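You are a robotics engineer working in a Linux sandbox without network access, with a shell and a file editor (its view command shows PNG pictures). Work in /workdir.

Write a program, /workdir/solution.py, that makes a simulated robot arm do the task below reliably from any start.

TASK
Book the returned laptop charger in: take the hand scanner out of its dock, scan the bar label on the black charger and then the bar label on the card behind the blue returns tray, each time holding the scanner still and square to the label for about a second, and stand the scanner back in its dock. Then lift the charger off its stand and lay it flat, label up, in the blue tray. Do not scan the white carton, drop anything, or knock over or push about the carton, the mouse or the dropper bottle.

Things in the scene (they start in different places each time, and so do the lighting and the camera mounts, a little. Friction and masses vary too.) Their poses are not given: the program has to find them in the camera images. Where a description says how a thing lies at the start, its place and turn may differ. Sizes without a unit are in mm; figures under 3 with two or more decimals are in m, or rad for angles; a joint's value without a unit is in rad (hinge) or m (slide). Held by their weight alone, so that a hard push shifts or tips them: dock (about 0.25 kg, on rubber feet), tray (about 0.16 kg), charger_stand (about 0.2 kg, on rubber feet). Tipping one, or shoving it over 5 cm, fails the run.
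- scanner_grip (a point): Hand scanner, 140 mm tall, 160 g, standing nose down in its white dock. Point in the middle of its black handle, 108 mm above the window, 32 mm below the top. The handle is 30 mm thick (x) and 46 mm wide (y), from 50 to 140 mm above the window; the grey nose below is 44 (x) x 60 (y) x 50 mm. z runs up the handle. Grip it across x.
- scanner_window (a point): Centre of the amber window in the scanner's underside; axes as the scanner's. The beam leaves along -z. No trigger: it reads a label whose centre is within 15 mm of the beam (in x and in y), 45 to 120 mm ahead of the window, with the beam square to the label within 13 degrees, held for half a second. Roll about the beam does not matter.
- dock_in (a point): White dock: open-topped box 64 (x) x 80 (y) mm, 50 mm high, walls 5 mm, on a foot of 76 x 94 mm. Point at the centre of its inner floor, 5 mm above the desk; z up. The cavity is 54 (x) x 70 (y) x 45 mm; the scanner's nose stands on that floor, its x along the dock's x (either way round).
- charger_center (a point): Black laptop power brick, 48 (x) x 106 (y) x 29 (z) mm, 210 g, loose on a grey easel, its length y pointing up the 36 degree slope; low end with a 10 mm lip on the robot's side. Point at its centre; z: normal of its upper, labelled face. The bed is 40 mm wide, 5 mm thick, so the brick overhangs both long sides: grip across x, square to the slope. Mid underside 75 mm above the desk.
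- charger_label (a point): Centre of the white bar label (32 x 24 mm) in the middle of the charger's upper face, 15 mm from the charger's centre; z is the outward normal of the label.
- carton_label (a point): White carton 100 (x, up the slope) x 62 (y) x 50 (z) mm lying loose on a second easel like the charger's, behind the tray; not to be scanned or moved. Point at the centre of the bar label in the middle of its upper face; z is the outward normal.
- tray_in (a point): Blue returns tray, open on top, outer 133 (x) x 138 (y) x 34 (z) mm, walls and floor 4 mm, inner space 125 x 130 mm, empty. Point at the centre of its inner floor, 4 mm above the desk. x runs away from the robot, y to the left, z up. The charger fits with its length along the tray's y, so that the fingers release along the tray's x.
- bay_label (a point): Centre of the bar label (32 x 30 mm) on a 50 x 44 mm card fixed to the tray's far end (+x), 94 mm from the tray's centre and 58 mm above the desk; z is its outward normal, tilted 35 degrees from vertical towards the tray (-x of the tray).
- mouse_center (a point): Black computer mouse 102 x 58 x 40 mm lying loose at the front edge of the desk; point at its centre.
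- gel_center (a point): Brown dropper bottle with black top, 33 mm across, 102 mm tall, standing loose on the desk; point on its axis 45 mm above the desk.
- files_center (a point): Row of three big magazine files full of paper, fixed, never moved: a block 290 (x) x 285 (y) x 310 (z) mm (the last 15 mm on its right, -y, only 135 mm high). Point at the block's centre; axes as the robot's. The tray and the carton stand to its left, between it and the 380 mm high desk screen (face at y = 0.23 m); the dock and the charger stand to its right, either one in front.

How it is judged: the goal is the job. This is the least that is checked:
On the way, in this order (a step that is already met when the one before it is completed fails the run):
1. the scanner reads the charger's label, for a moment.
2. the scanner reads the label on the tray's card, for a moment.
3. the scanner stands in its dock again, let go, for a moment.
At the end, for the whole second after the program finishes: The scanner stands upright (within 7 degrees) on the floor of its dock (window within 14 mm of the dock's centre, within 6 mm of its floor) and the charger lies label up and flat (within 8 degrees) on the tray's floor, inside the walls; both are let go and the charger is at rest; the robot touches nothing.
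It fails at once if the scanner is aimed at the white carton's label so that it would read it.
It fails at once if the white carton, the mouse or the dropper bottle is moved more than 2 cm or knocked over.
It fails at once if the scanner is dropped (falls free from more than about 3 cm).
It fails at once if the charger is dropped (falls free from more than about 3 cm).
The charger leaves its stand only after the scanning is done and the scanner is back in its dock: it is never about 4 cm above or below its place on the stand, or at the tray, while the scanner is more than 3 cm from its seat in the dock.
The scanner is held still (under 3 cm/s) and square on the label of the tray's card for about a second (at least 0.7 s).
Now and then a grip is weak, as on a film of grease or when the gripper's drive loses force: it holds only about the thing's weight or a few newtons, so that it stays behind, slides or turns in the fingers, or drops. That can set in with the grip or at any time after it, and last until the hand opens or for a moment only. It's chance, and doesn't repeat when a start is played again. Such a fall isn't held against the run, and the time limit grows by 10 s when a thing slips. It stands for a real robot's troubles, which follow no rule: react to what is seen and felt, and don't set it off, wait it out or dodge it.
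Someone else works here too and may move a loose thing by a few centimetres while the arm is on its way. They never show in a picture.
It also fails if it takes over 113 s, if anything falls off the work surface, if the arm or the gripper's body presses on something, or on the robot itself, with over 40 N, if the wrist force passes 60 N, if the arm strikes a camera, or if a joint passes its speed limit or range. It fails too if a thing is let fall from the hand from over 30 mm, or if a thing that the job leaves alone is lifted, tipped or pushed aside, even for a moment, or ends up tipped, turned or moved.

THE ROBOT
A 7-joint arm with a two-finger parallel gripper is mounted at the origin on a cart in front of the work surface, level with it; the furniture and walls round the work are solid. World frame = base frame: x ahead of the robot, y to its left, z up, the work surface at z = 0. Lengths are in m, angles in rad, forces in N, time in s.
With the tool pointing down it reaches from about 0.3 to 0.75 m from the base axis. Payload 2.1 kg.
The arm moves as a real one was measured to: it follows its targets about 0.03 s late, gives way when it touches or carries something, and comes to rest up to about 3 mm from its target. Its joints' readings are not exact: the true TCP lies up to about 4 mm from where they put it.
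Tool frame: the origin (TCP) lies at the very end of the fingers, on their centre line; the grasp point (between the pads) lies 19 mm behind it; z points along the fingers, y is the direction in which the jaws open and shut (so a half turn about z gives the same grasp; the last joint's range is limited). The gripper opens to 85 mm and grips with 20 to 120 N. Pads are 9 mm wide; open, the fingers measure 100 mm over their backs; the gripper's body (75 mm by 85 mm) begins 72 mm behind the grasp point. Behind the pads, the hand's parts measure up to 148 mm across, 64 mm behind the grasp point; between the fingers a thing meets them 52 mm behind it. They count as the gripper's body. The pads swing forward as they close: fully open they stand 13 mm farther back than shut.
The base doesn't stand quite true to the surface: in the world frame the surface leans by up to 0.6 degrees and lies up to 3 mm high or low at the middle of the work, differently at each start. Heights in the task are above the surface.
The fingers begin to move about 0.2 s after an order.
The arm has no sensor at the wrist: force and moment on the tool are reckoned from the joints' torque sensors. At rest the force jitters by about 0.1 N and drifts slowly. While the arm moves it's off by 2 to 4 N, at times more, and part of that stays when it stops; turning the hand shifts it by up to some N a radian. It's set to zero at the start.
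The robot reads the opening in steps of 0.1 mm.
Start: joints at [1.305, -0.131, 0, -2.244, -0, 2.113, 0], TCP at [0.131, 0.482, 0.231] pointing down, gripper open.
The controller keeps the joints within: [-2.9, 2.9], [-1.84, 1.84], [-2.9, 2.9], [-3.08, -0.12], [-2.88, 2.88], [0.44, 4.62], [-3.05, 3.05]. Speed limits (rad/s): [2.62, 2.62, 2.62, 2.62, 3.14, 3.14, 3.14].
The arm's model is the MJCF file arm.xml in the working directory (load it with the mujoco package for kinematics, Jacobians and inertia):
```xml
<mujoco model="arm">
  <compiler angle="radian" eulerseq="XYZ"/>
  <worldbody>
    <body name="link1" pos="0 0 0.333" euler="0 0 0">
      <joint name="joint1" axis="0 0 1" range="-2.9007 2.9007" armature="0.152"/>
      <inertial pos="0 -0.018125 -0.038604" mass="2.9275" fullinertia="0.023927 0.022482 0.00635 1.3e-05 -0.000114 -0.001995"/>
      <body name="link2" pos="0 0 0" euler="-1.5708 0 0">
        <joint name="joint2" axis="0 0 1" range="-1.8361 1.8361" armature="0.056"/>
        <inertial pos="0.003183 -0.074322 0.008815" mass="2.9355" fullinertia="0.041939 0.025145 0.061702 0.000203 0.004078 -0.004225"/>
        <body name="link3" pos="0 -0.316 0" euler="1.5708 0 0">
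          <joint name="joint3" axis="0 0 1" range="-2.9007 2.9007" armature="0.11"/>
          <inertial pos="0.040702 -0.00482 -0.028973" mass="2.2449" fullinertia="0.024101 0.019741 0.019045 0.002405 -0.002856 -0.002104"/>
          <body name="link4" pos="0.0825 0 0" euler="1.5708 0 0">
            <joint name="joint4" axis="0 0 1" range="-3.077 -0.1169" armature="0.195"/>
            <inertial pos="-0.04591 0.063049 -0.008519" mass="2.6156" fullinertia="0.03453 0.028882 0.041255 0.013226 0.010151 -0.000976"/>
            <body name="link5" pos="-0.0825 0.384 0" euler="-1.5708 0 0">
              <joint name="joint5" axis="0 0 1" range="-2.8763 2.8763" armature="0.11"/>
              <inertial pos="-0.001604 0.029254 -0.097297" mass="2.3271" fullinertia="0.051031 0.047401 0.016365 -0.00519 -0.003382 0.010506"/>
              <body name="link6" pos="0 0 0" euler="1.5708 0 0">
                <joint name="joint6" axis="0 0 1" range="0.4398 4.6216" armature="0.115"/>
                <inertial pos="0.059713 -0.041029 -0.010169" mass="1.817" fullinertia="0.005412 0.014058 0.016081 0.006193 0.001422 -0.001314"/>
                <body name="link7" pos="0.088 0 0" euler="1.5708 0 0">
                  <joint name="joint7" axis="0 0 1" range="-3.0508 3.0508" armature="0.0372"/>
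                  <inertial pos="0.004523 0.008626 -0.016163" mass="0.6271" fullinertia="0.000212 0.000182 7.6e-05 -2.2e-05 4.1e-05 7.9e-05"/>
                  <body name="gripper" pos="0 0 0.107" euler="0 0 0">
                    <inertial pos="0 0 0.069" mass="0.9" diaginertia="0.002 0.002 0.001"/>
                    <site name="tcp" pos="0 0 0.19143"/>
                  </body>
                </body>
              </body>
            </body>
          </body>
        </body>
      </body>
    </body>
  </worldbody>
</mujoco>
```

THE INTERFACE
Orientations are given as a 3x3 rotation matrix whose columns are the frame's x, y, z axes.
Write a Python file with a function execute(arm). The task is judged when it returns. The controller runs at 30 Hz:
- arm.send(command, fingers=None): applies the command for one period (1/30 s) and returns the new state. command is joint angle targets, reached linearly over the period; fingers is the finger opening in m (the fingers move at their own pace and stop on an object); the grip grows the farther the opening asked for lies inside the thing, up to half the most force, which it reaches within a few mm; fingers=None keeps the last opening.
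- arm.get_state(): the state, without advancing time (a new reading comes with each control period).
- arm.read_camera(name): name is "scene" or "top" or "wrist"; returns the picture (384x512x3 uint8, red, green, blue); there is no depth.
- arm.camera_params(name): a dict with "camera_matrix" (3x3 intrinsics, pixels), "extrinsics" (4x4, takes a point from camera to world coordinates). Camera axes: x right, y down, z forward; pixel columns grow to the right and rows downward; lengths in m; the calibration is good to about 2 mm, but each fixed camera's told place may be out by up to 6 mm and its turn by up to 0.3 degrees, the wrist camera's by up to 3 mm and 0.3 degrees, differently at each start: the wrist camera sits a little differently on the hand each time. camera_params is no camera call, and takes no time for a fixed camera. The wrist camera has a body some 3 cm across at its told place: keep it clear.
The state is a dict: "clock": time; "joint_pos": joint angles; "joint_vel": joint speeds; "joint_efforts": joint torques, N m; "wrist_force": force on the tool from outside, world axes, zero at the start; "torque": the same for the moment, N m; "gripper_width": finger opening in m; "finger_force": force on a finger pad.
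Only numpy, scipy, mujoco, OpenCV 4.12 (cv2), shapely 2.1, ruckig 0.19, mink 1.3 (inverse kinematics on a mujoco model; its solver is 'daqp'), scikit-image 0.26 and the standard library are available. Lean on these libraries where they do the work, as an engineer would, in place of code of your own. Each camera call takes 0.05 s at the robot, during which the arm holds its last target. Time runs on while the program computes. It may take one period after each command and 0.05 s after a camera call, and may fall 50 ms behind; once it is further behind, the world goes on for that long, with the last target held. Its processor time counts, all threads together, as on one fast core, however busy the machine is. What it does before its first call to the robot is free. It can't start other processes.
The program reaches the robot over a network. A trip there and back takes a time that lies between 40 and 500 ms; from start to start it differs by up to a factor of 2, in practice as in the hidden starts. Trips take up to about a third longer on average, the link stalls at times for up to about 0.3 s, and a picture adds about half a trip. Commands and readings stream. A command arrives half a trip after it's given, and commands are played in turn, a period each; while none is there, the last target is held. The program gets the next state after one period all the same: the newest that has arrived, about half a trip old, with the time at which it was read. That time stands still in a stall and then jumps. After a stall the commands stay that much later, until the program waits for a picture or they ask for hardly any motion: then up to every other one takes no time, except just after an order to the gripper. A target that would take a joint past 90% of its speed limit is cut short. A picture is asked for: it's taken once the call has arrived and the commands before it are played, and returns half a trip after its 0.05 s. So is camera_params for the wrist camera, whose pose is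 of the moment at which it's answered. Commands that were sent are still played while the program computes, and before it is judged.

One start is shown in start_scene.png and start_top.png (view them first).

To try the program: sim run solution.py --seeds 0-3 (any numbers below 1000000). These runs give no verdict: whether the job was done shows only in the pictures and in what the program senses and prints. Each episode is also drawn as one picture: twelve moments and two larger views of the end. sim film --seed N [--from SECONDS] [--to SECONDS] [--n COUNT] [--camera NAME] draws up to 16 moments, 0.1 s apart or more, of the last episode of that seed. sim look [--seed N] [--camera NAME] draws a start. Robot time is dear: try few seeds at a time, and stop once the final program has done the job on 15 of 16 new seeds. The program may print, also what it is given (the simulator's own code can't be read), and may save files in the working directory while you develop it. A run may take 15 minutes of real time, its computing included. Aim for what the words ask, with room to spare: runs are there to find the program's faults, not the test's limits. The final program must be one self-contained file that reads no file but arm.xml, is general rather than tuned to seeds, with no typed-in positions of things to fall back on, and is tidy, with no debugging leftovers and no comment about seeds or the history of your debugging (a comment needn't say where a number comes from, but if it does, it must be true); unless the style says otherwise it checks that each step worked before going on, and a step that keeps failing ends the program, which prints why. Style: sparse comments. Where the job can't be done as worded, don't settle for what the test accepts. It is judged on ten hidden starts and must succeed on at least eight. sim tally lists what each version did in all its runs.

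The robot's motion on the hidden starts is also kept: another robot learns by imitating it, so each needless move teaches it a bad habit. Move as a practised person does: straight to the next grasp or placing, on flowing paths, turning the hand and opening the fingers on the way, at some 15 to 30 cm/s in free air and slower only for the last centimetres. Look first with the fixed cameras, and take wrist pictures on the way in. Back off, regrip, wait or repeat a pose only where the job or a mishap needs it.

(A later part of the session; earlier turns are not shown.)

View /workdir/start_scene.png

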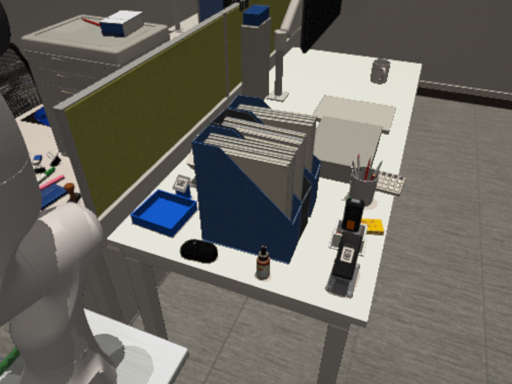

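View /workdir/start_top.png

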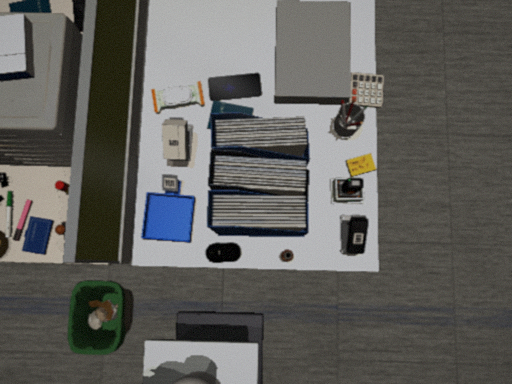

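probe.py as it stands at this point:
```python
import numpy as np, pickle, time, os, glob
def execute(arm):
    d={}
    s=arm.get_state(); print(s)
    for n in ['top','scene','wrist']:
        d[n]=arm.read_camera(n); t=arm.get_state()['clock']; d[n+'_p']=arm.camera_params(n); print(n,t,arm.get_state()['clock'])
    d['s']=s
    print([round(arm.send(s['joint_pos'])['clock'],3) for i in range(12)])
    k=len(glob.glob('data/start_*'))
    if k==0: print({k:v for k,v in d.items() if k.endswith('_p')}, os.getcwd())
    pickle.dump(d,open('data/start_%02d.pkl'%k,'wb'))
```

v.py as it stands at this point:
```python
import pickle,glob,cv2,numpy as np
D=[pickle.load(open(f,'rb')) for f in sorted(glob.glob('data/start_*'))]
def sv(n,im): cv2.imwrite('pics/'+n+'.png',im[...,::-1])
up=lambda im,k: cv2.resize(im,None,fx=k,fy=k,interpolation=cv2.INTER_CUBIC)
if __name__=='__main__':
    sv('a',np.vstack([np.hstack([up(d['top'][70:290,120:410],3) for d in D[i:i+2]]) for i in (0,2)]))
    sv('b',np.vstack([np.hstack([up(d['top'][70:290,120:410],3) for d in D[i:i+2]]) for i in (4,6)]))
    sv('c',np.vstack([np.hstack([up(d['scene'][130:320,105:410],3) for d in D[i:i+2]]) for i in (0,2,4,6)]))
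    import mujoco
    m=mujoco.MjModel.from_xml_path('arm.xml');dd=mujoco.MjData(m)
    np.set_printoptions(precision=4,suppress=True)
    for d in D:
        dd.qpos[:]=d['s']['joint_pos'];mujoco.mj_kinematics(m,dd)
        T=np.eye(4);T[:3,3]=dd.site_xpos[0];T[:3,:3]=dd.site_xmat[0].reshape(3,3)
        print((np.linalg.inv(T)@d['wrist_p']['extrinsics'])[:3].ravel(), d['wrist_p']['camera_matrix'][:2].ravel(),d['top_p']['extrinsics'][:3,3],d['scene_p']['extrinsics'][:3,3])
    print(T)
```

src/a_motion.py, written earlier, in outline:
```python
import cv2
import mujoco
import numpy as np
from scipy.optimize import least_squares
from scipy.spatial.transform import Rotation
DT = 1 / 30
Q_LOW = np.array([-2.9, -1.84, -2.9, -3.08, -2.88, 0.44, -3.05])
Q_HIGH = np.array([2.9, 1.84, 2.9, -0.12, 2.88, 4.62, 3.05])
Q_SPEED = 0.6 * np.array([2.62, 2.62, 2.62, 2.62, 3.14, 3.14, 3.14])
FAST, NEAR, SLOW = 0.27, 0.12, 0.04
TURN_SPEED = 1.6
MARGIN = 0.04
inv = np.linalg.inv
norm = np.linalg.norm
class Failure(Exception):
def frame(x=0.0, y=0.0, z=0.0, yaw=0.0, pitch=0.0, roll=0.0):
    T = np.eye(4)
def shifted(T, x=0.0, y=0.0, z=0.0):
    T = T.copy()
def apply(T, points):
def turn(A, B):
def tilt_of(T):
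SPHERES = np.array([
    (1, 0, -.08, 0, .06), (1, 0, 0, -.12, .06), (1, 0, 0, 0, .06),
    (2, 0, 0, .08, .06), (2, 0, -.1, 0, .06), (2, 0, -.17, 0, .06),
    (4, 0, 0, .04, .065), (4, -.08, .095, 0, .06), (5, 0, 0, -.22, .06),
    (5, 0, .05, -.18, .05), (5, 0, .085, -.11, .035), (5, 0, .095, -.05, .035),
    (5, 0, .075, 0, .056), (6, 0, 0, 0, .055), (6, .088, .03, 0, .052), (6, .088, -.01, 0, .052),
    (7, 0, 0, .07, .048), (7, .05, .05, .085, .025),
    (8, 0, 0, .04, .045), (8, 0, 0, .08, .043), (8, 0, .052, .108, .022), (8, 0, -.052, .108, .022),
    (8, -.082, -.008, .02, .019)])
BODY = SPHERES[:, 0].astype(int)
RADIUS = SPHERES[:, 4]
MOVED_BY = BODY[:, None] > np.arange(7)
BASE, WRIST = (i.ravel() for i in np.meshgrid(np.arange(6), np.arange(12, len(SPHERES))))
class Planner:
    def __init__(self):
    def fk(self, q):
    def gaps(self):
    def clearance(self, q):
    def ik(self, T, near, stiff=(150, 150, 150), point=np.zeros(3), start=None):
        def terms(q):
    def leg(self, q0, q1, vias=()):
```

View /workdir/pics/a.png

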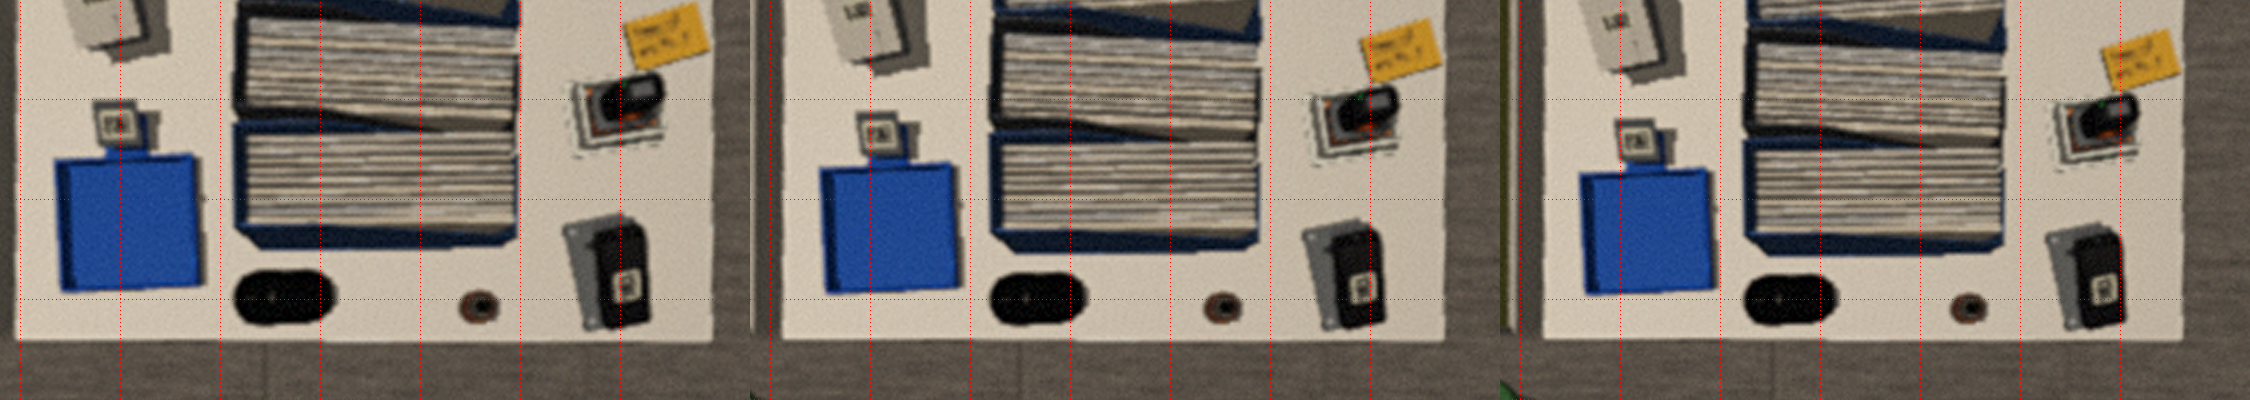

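```bash
cd /workdir; (cat src/a_motion.py; echo "DX,DY,DYAW,CX,CY,CYAW,TX,TY,TYAW=.587,-.396,.17,.428,-.396,.12,.477,.092,.05"; cat src/probe2.py src/log.py) > probe.py; sim run probe.py --seeds 0
cat > w.py <<'E'
import pickle,sys,glob,os
from v import *
f=sys.argv[1] if len(sys.argv)>1 else max(glob.glob('data/run_*'),key=os.path.getmtime)
L=pickle.load(open(f,'rb'));I=[i[1] for i in L['I'][3:]]
while len(I)%4:I.append(I[0]*0)
sv('a',np.vstack([np.hstack(I[i:i+4]) for i in range(0,len(I),4)]))
E
python w.py
```

View /workdir/pics/a.png

```text
seed 0: ran (28.77 s)
  peaks (forces smoothed over 0.04 s; joint_speed as a share of its limit): {'wrist_N': 4.29, 'joint_speed': 0.54}
  printed:
    4.433333333333334 0.023804438935791296
    1.7333333333333334 0.026810532170859748
    1.4333333333333333 0.026826294827822735
    1.7333333333333334 0.07500178689989835
    2.7666666666666666 0.04979480098172362
    3.4 0.04983005309725187
    0.5666666666666667 0.06253992337672318
    2.1333333333333333 0.026810532170859748
    2.2 0.026834176178951362
    log data/run_219038796.pkl
seed 0 drawn, picture: /workdir/pics/film_9_0.png
1 run
```

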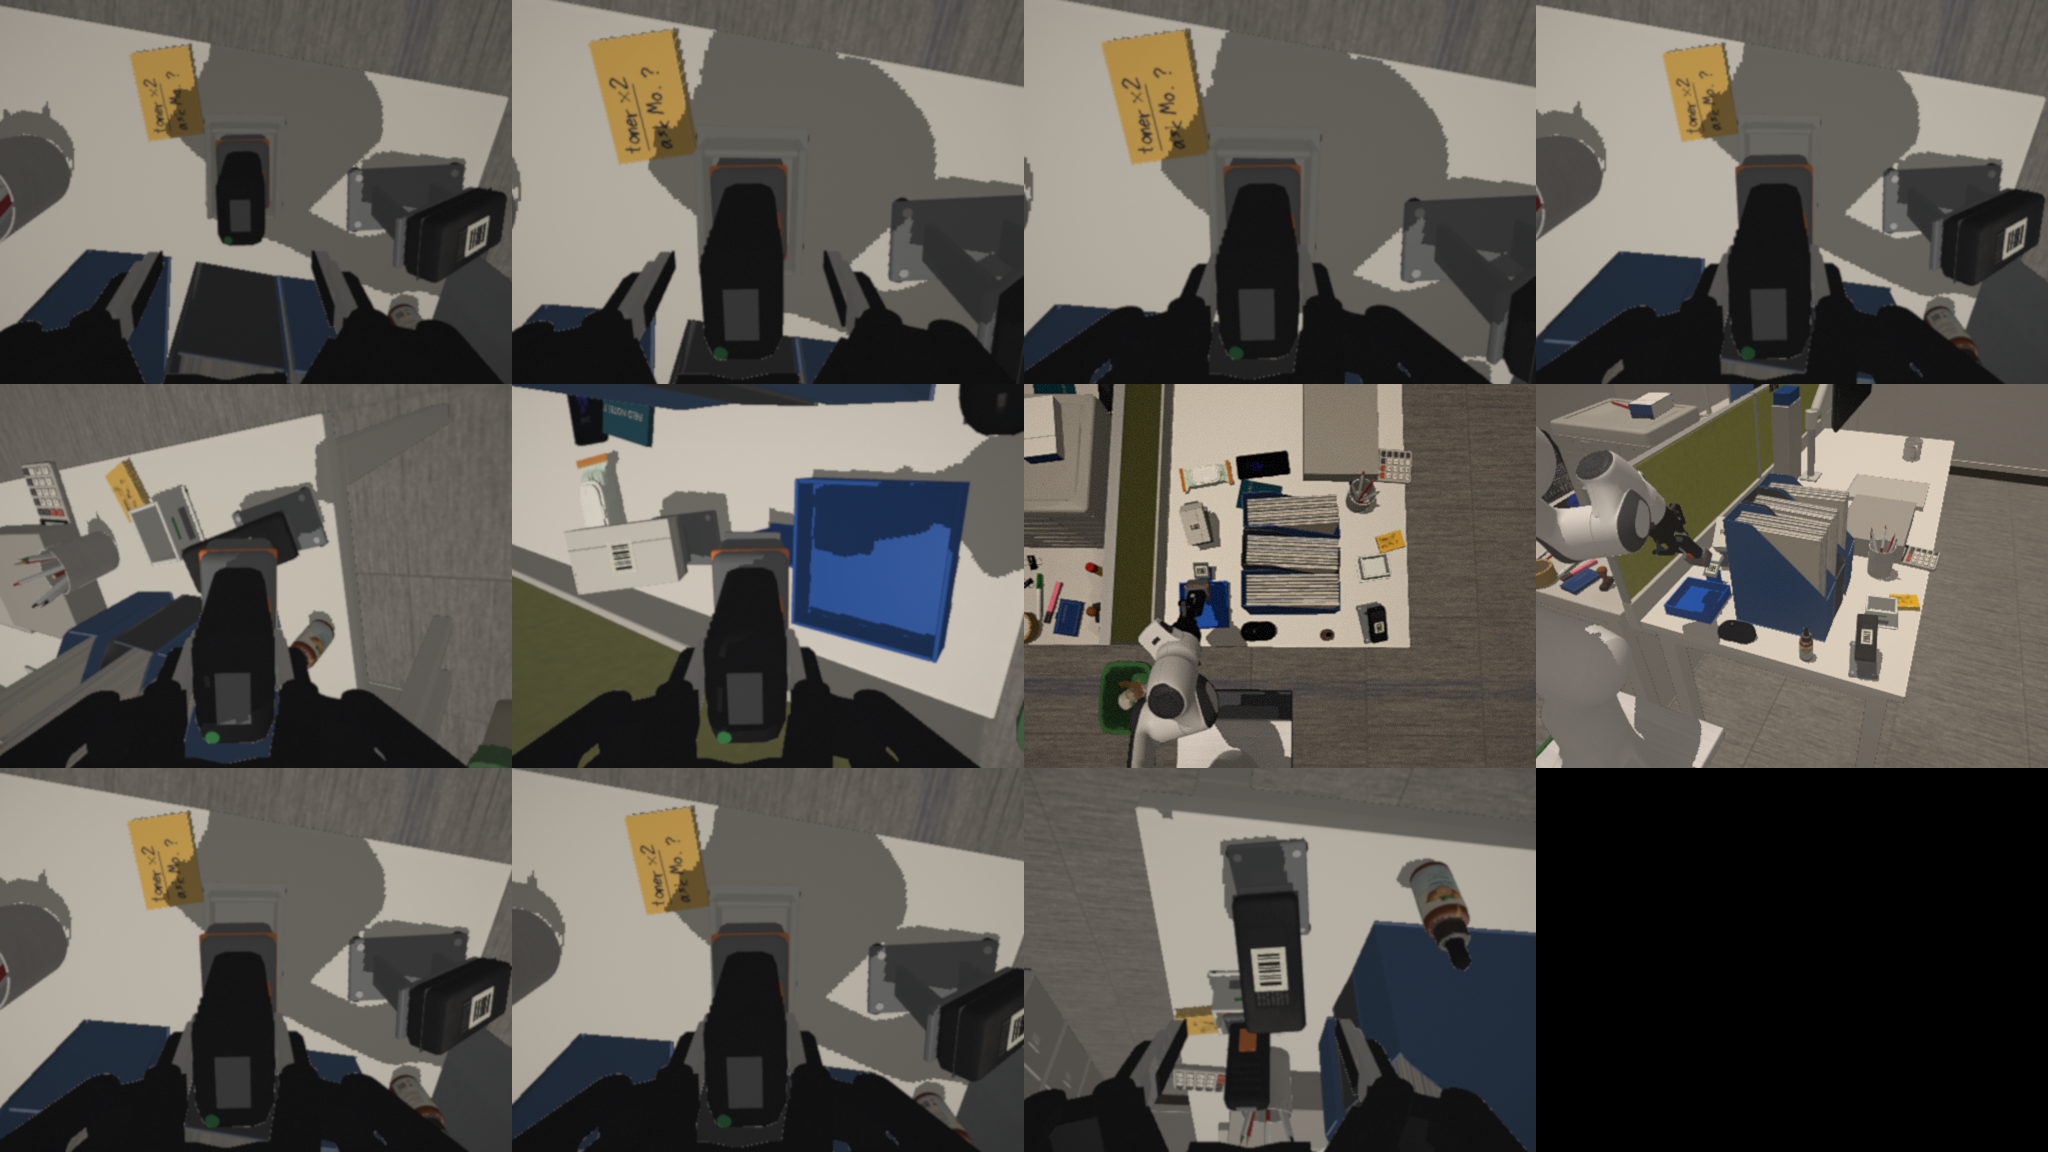

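```bash
cd /workdir; cp data/run_219038796.pkl data/p0.pkl; python - <<'E'
from v import *
import sys; sys.path.insert(0,'src')
from a_motion import *
np.set_printoptions(precision=1,suppress=True,linewidth=200)
L=pickle.load(open('data/p0.pkl','rb'));I=[i[1] for i in L['I'][3:]]
g=lambda im:np.clip(im*1.9,0,255).astype('u1')
sv('a',np.hstack([g(up(I[i][100:380,175:310],4)) for i in (0,1,3,8)]))
sv('b',np.hstack([up(I[6][160:260,310:390],6),up(I[7][180:280,310:390],6),up(I[10][110:280,200:320],4)[:600]]))
P=Planner()
for n,im,s,k in L['I'][3:]:
    A=P.fk(L['S'][k-1][0]);B=P.fk(s['joint_pos']);print(n,s['clock'],(B-A)[:3,3]*1e3,turn(A,B)*1e3,s['wrist_force'],s['torque']*100,s['gripper_width'],s['finger_force'])
for i,(q,f,s) in enumerate(L['S']):
    if i%8==0 or 186<i<225: print(i,'%.2f'%s['clock'],f,P.fk(q)[:3,3]*1e3,P.fk(s['joint_pos'])[:3,3]*1e3,s['wrist_force'],'%.1f %.1f'%(s['gripper_width']*1e3,s['finger_force']))
E
```

View /workdir/pics/a.png

View /workdir/pics/b.png

```text
wrist 5.775 [ 1.2 -0.6 -0.2] [-1.4 -4.  -2.9] [-4.1 -0.2 -1.6] [-7.4 60.2  2.2] 0.069966 0.0
wrist 7.825 [ 0.5 -0.1 -0.9] [ 0.4 -1.8 -0.2] [-2.9  2.3 -0.4] [35.8 46.  -9.6] 0.069966 0.0
wrist 9.325 [ 0.7 -0.2 -0.6] [-0.2 -2.3 -0.1] [-3.5  2.1  0.1] [31.8 59.3 -7.5] 0.028704 59.29323537090653
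wrist 11.0667 [ 0.5 -0.6 -1.5] [-2.3 -1.8 -2.1] [-4.8  1.3 -3.5] [15.5 70.9 -3.4] 0.028704 59.08313822876693
wrist 13.125 [-0.3  1.  -1.6] [-1.5  3.2  1.4] [-1.2  0.5 -0.3] [ -1.3 123.8   9.3] 0.028704 59.190136481766444
wrist 16.2167 [ 0.  -1.1 -1. ] [-0.7  1.1 -0. ] [-3.6  1.2 -3.1] [ 10.4 178.6  14.3] 0.028704 59.154172645368135
top 16.575 [-0.3 -1.2 -1.5] [-0.8  2.  -0.1] [-3.9  1.1 -2.6] [  9.5 176.8  13.7] 0.028704 59.15667074241043
scene 16.8667 [-0.3 -1.2 -1.5] [-0.8  2.  -0.1] [-3.8  1.4 -2.8] [ 12.7 177.4  14.1] 0.028704 59.156424581231306
wrist 20.6667 [ 0.8 -0.3 -1.5] [ 0.1 -3.3 -2.9] [-2.9  0.9 -3.9] [10.9 39.2 -2.5] 0.028704 59.182955505358166
wrist 21.5583 [ 1.3 -0.4 -1.5] [-0.7 -4.5 -2.3] [-3.9  1.  -4.5] [10.5 49.4 -2.1] 0.028704 59.18892649230912
wrist 27.3917 [-0.8 -0.1 -0.7] [-1.6  2.1  1.1] [ 6.7 -5.8  3.3] [ -60.3  -47.4 -101.4] 0.069966 0.0
0 1.03 0.07 [131.2 481.6 230.6] [131.2 481.6 230.6] [ 0.1 -0.3  0.1] 85.4 0.0
8 1.32 0.07 [140.5 461.9 233.6] [131.4 481.  230.1] [-1.   0.4  0.7] 85.4 0.0
16 1.57 0.07 [168.3 399.9 241.8] [144.4 458.1 232.9] [-2.2  3.  -0.5] 70.0 0.0
24 1.85 0.07 [197.2 334.4 250. ] [175.3 389.8 243.2] [-0.6  0.7 -1.1] 70.0 0.0
32 2.12 0.07 [225.3 268.6 257.9] [203.  325.2 250.8] [-3.1  1.7 -1.7] 70.0 0.0
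40 2.38 0.07 [251.7 202.  265. ] [229.6 261.5 258.6] [-3.7  2.3 -1.4] 70.0 0.0
48 2.66 0.07 [275.2 134.4 271. ] [256.5 190.3 265.8] [-3.6  1.9 -1.1] 70.0 0.0
56 2.92 0.07 [295.2  65.6 275.4] [279.7 124.9 271.3] [-1.9  3.5 -1.4] 70.0 0.0
64 3.19 0.07 [311.6  -4.3 278.3] [298.8  53.4 274.7] [-2.2  1.5 -1. ] 70.0 0.0
72 3.45 0.07 [324.9 -74.9 279.9] [312.7 -14.6 278.1] [-3.3  2.6  1.2] 70.0 0.0
80 3.72 0.07 [ 336.5 -145.8  279.9] [325.8 -85.2 279.4] [-2.3  1.4 -3. ] 70.0 0.0
88 3.99 0.07 [ 353.5 -215.4  277.1] [ 337.9 -159.   279.1] [-4.2  2.4  1.3] 70.0 0.0
96 4.25 0.07 [ 380.9 -281.   270.8] [ 355.7 -226.3  276. ] [-1.1  1.9  0. ] 70.0 0.0
104 4.52 0.07 [ 426.1 -333.2  255.7] [ 383.1 -291.2  268.2] [-4.7  0.8  0.5] 70.0 0.0
112 4.79 0.07 [ 486.3 -365.2  233.7] [ 435.8 -340.5  249.9] [-5.9  2.1 -1.8] 70.0 0.0
120 5.05 0.07 [ 550.7 -385.8  209.6] [ 494.8 -368.2  228.5] [-5.   0.6 -0.8] 70.0 0.0
128 5.31 0.07 [ 585.8 -395.7  195.5] [ 558.3 -386.3  204.3] [-3.   0.7 -2.3] 70.0 0.0
136 5.91 0.07 [ 587.  -396.   194.4] [ 588.1 -396.2  194.4] [-3.7  0.4 -1.8] 70.0 0.0
144 6.17 0.07 [ 587.1 -396.1  181.6] [ 587.7 -396.   193.7] [-3.2  0.8 -1. ] 70.0 0.0
152 6.45 0.07 [ 587.1 -396.1  160.3] [ 587.3 -395.8  176.9] [-4.9  1.2  0.6] 70.0 0.0
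160 6.71 0.07 [ 587.1 -396.1  139. ] [ 587.3 -395.9  156.3] [-3.6  1.9 -0.1] 70.0 0.0
168 6.96 0.07 [ 587.1 -396.1  117.7] [ 587.2 -395.9  135.8] [-6.  -0.6  0.2] 70.0 0.0
176 7.22 0.07 [ 587.  -396.1   98.5] [ 587.2 -395.9  115.5] [-4.1  2.  -0.1] 70.0 0.0
184 7.51 0.07 [ 587. -396.   94.] [ 587.3 -396.    95. ] [-3.3  2.1  0.1] 70.0 0.0
187 7.92 0 [ 587. -396.   94.] [ 587.5 -396.1   93.2] [-2.5  2.4 -0.2] 70.0 0.0
188 7.95 0 [ 587. -396.   94.] [ 587.5 -396.1   93.2] [-2.6  2.4 -0.3] 70.0 0.0
189 8.00 0 [ 587. -396.   94.] [ 587.5 -396.1   93.2] [-2.7  2.4 -0.1] 70.0 0.0
190 8.04 0 [ 587. -396.   94.] [ 587.5 -396.1   93.2] [-2.7  2.6 -0.2] 70.0 0.0
191 8.07 0 [ 587. -396.   94.] [ 587.5 -396.1   93.2] [-2.7  2.4 -0.1] 70.0 0.0
192 8.09 0 [ 587. -396.   94.] [ 587.5 -396.1   93.2] [-2.6  2.7 -0.1] 70.0 0.0
193 8.13 0 [ 587. -396.   94.] [ 587.5 -396.1   93.2] [-2.5  2.5 -0.4] 70.0 0.0
194 8.17 0 [ 587. -396.   94.] [ 587.5 -396.1   93.2] [-2.6  2.4 -0.1] 70.0 0.0
195 8.20 0 [ 587. -396.   94.] [ 587.5 -396.1   93.2] [-2.5  2.3 -0.1] 70.0 0.0
196 8.23 0 [ 587. -396.   94.] [ 587.5 -396.1   93.2] [-2.6  2.3 -0. ] 67.6 0.0
197 8.26 0 [ 587. -396.   94.] [ 587.5 -396.1   93.2] [-2.5  2.4 -0.1] 64.0 0.0
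198 8.29 0 [ 587. -396.   94.] [ 587.5 -396.1   93.2] [-2.8  2.4 -0.1] 59.1 0.0
199 8.34 0 [ 587. -396.   94.] [ 587.5 -396.1   93.2] [-3.   2.4  0.3] 51.6 0.0
200 8.36 0 [ 587. -396.   94.] [ 587.5 -396.1   93.2] [-2.9  2.1  0. ] 49.1 0.0
201 8.40 0 [ 587. -396.   94.] [ 587.5 -396.1   93.2] [-3.   2.2 -0. ] 42.8 0.0
202 8.44 0 [ 587. -396.   94.] [ 587.5 -396.1   93.2] [-3.1  2.4  0.1] 36.6 0.0
203 8.47 0 [ 587. -396.   94.] [ 587.5 -396.1   93.2] [-1.5  2.1  1. ] 31.6 0.5
204 8.50 0 [ 587. -396.   94.] [ 587.7 -396.1   93.3] [-3.7  3.7  5.5] 28.7 60.3
205 8.53 0 [ 587. -396.   94.] [ 587.7 -396.2   93.5] [-2.9  1.6 -0.9] 28.7 59.1
206 8.55 0 [ 587. -396.   94.] [ 587.7 -396.2   93.4] [-3.3  2.8  1.3] 28.7 59.3
207 8.59 0 [ 587. -396.   94.] [ 587.7 -396.2   93.4] [-3.2  2.2  0.6] 28.7 59.2
208 8.63 0 [ 587. -396.   94.] [ 587.7 -396.2   93.4] [-3.4  2.   0.2] 28.7 59.3
209 8.68 0 [ 587. -396.   94.] [ 587.7 -396.2   93.4] [-3.4  1.9  0.2] 28.7 59.3
210 8.71 0 [ 587. -396.   94.] [ 587.7 -396.2   93.4] [-3.4  1.9 -0. ] 28.7 59.3
211 8.74 0 [ 587. -396.   94.] [ 587.7 -396.2   93.4] [-3.5  1.9 -0.1] 28.7 59.3
212 8.77 0 [ 587. -396.   94.] [ 587.7 -396.2   93.4] [-3.2  2.  -0. ] 28.7 59.3
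213 8.80 0 [ 587. -396.   94.] [ 587.7 -396.2   93.4] [-3.2  2.   0. ] 28.7 59.3
214 8.82 0 [ 587. -396.   94.] [ 587.7 -396.2   93.4] [-3.5  2.2 -0.2] 28.7 59.3
215 8.87 0 [ 587. -396.   94.] [ 587.7 -396.2   93.4] [-3.3  2.1 -0.1] 28.7 59.3
216 8.90 0 [ 587. -396.   94.] [ 587.7 -396.2   93.4] [-3.4  2.1 -0.1] 28.7 59.3
217 8.93 0 [ 587. -396.   94.] [ 587.7 -396.2   93.4] [-3.5  2.1 -0.1] 28.7 59.3
218 8.97 0 [ 587. -396.   94.] [ 587.7 -396.2   93.4] [-3.4  2.   0.1] 28.7 59.3
219 9.00 0 [ 587. -396.   94.] [ 587.7 -396.2   93.4] [-3.4  2.  -0. ] 28.7 59.3
220 9.35 0 [ 587. -396.   94.] [ 587.7 -396.2   93.4] [-3.3  1.9  0. ] 28.7 59.3
221 9.37 0 [ 587.  -396.    94.1] [ 587.7 -396.2   93.4] [-3.2  1.9 -0. ] 28.7 59.3
222 9.40 0 [ 587.  -396.    94.3] [ 587.7 -396.2   93.4] [-3.2  1.9 -0. ] 28.7 59.3
223 9.43 0 [ 587.  -396.    94.7] [ 587.7 -396.2   93.4] [-3.3  1.8  0. ] 28.7 59.3
224 9.45 0 [ 587.  -396.    95.4] [ 587.7 -396.2   93.4] [-3.4  2.  -0.1] 28.7 59.3
232 9.75 0 [ 587.1 -396.1  114. ] [ 587.7 -396.2   93.6] [-3.6  1.3 -2.3] 28.7 59.2
240 10.02 0 [ 587.1 -396.1  140.7] [ 588.3 -397.   113.1] [-6.5  0.4 -4.4] 28.7 59.1
248 10.28 0 [ 587.1 -396.1  167.3] [ 587.8 -397.3  139.8] [-3.8 -0.8 -4.3] 28.7 59.1
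256 10.53 0 [ 587.  -396.   187.7] [ 588.  -396.9  165.5] [-5.6 -0.4 -4. ] 28.7 59.1
264 11.12 0 [ 586.9 -396.   190.2] [ 587.5 -396.6  188.5] [-4.9  1.  -3.7] 28.7 59.1
272 11.39 0 [ 578.7 -396.3  217.6] [ 587.5 -396.7  188.7] [-4.9  1.4 -4.3] 28.7 59.1
280 11.66 0 [ 540.3 -398.   270.3] [ 578.2 -399.3  227.1] [-2.5  0.8 -5.2] 28.7 59.0
288 11.94 0 [ 471.9 -402.2  277.9] [ 524.7 -401.5  280.6] [-2.1  0.4 -1.7] 28.7 59.2
296 12.18 0 [ 400.6 -406.5  265.3] [ 463.7 -405.8  277.2] [-0.9  1.5 -2.7] 28.7 59.1
304 12.43 0 [ 332.4 -410.2  249.8] [ 394.2 -410.3  264. ] [-0.   2.  -2.2] 28.7 59.1
312 12.72 0 [ 306.9 -410.6  243.4] [ 320.4 -412.6  246. ] [-2.8  0.3 -1.5] 28.7 59.2
320 13.31 0 [ 309.2 -404.7  245.7] [ 306.  -409.9  241.7] [-1.5 -0.1 -0.8] 28.7 59.2
328 13.57 0 [ 328.1 -354.3  265.2] [ 310.6 -403.   243.9] [-4.1 -3.9 -2.4] 28.7 59.2
336 13.85 0 [ 343.1 -286.   281.7] [ 336.1 -338.4  270.7] [-1.4  3.2  2.3] 28.7 59.2
344 14.12 0 [ 349.  -214.4  288.2] [ 347.  -274.2  282. ] [-1.2 -0.7 -1.8] 28.7 59.2
352 14.36 0 [ 350.9 -142.5  290.2] [ 350.2 -208.9  287.5] [-2.1 -0.6 -1.3] 28.7 59.2
360 14.62 0 [352.2 -71.  289.4] [ 352.  -139.   289.4] [-2.6 -0.8 -2.8] 28.7 59.2
368 14.91 0 [359.5  -1.2 283.8] [352.3 -61.  288. ] [-2.9 -1.9 -3.7] 28.7 59.2
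376 15.19 0 [384.9  59.  266. ] [360.2  11.6 281.5] [-1.9  0.1 -0.4] 28.7 59.1
384 15.44 0 [435.9  85.9 229. ] [385.6  65.6 263. ] [-5.6  1.6 -2.2] 28.7 59.1
392 15.72 0 [469.6  91.5 201.9] [441.6  88.4 219.9] [-2.4  1.  -3.3] 28.7 59.2
400 16.95 0 [470.6  91.6 201. ] [470.8  90.5 199. ] [-3.8  1.1 -2.7] 28.7 59.2
408 17.24 0 [443.1  87.4 223.4] [470.3  90.7 199.5] [-3.2  0.1 -3.9] 28.7 59.2
416 17.50 0 [391.1  64.8 261.5] [439.8  85.6 226.3] [-1.6 -0.1 -5.6] 28.7 59.2
424 17.76 0 [362.3   7.2 281.9] [385.6  61.3 264.9] [-2.9  3.3 -3.1] 28.7 59.2
432 18.04 0 [353.2 -62.6 288.7] [358.5  -4.5 281.6] [-0.9  3.  -3. ] 28.7 59.2
440 18.29 0 [ 351.5 -134.1  290.5] [351.  -70.3 287.2] [-1.2  1.4 -2.9] 28.7 59.2
448 18.56 0 [ 356.8 -205.8  290.9] [ 350.7 -139.1  288.3] [-4.1 -4.2 -4. ] 28.7 59.2
456 18.83 0 [ 374.5 -275.5  291.3] [ 352.6 -198.1  289. ] [-3.2  0.8 -3.2] 28.7 59.2
464 19.10 0 [ 413.4 -334.7  291.6] [ 370.6 -267.7  288.7] [-4.3  4.5 -2.5] 28.7 59.2
472 19.37 0 [ 475.7 -368.5  290.2] [ 405.8 -330.8  288.7] [-5.5  0.1 -4.9] 28.7 59.1
480 19.63 0 [ 541.6 -387.7  274.4] [ 467.6 -366.   287.5] [-5.7  1.7 -2.3] 28.7 59.2
488 19.91 0 [ 579.7 -395.9  221.3] [ 537.5 -384.6  274.3] [-3.8  0.5  0.2] 28.7 59.2
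496 20.17 0 [ 586.9 -396.   190.5] [ 578.2 -394.7  223.2] [-4.1  0.1 -0.7] 28.7 59.2
504 20.84 0 [ 587.  -396.   185.6] [ 587.7 -396.3  188.4] [-3.2  0.6 -3. ] 28.7 59.2
512 21.12 0 [ 587.  -396.   162.4] [ 586.6 -395.5  181.5] [-5.6  0.2  0.1] 28.7 59.2
520 21.68 0 [ 587.  -396.   159.7] [ 587.8 -396.2  158.5] [-3.9  1.  -5.4] 28.7 59.2
528 21.95 0 [ 587.1 -396.1  153.3] [ 587.7 -396.1  158.3] [-4.1  1.3 -4.4] 28.7 59.2
536 22.15 0 [ 587.1 -396.1  142.7] [ 587.  -395.5  154.2] [-4.2  0.7 -1.9] 28.7 59.2
544 22.48 0 [ 587.1 -396.1  132. ] [ 587.5 -396.   145.2] [-4.3  1.3 -0.6] 28.7 59.2
552 22.75 0 [ 587.1 -396.1  121.3] [ 587.1 -395.7  134.6] [-3.4  1.4 -2.6] 28.7 59.2
560 23.03 0 [ 587.1 -396.1  110.7] [ 587.  -395.7  124.3] [-5.  -1.8 -0.9] 28.7 59.2
568 23.30 0 [ 587.1 -396.1  100.1] [ 587.  -395.8  113. ] [-4.3  1.5 -1.2] 28.7 59.2
576 23.57 0 [ 587.  -396.    94.2] [ 587.  -395.8  102.5] [-3.9 -1.2 -2.2] 28.7 59.2
584 23.81 0.07 [ 587. -396.   94.] [ 587.  -395.8   94. ] [-4.5  0.3 -1.9] 28.7 59.2
592 24.06 0.07 [ 587. -396.   94.] [ 587.4 -395.8   93.4] [-4.4  0.7 -2.1] 28.7 59.2
600 24.36 0.07 [ 587. -396.   94.] [ 587.4 -396.1   93.5] [-3.5 -0.3 -1.1] 55.9 0.0
608 24.63 0.07 [ 587. -396.   94.] [ 587.4 -396.    93.5] [-4.4  0.4 -0.7] 70.0 0.0
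616 24.90 0.07 [ 587.  -396.1   97.7] [ 587.4 -396.    93.4] [-5.1  0.4 -0.4] 70.0 0.0
624 25.16 0.07 [ 587.2 -396.2  129. ] [ 588.7 -396.9   97.6] [-4.8  0.9 -3.1] 70.0 0.0
632 25.43 0.07 [ 586.7 -396.2  169.1] [ 588.3 -397.5  136.2] [-5.6  1.6 -0.7] 70.0 0.0
640 25.68 0.07 [ 560.4 -396.4  209.7] [ 588.  -397.   172.6] [-4.6 -0.  -1.1] 70.0 0.0
648 25.98 0.07 [ 501.3 -397.9  220.4] [ 552.1 -399.9  218.6] [-0.6  1.6  3.3] 70.0 0.0
656 26.23 0.07 [ 443.  -400.5  203.8] [ 491.4 -402.2  220.3] [1.8 0.3 3.2] 70.0 0.0
664 26.50 0.07 [ 388.7 -403.3  183.9] [ 431.5 -405.2  199.9] [ 2.3 -1.6  4.8] 70.0 0.0
672 26.75 0.07 [ 359.  -404.4  172.5] [ 381.  -406.6  180. ] [ 6.8 -6.5  3.9] 70.0 0.0
```

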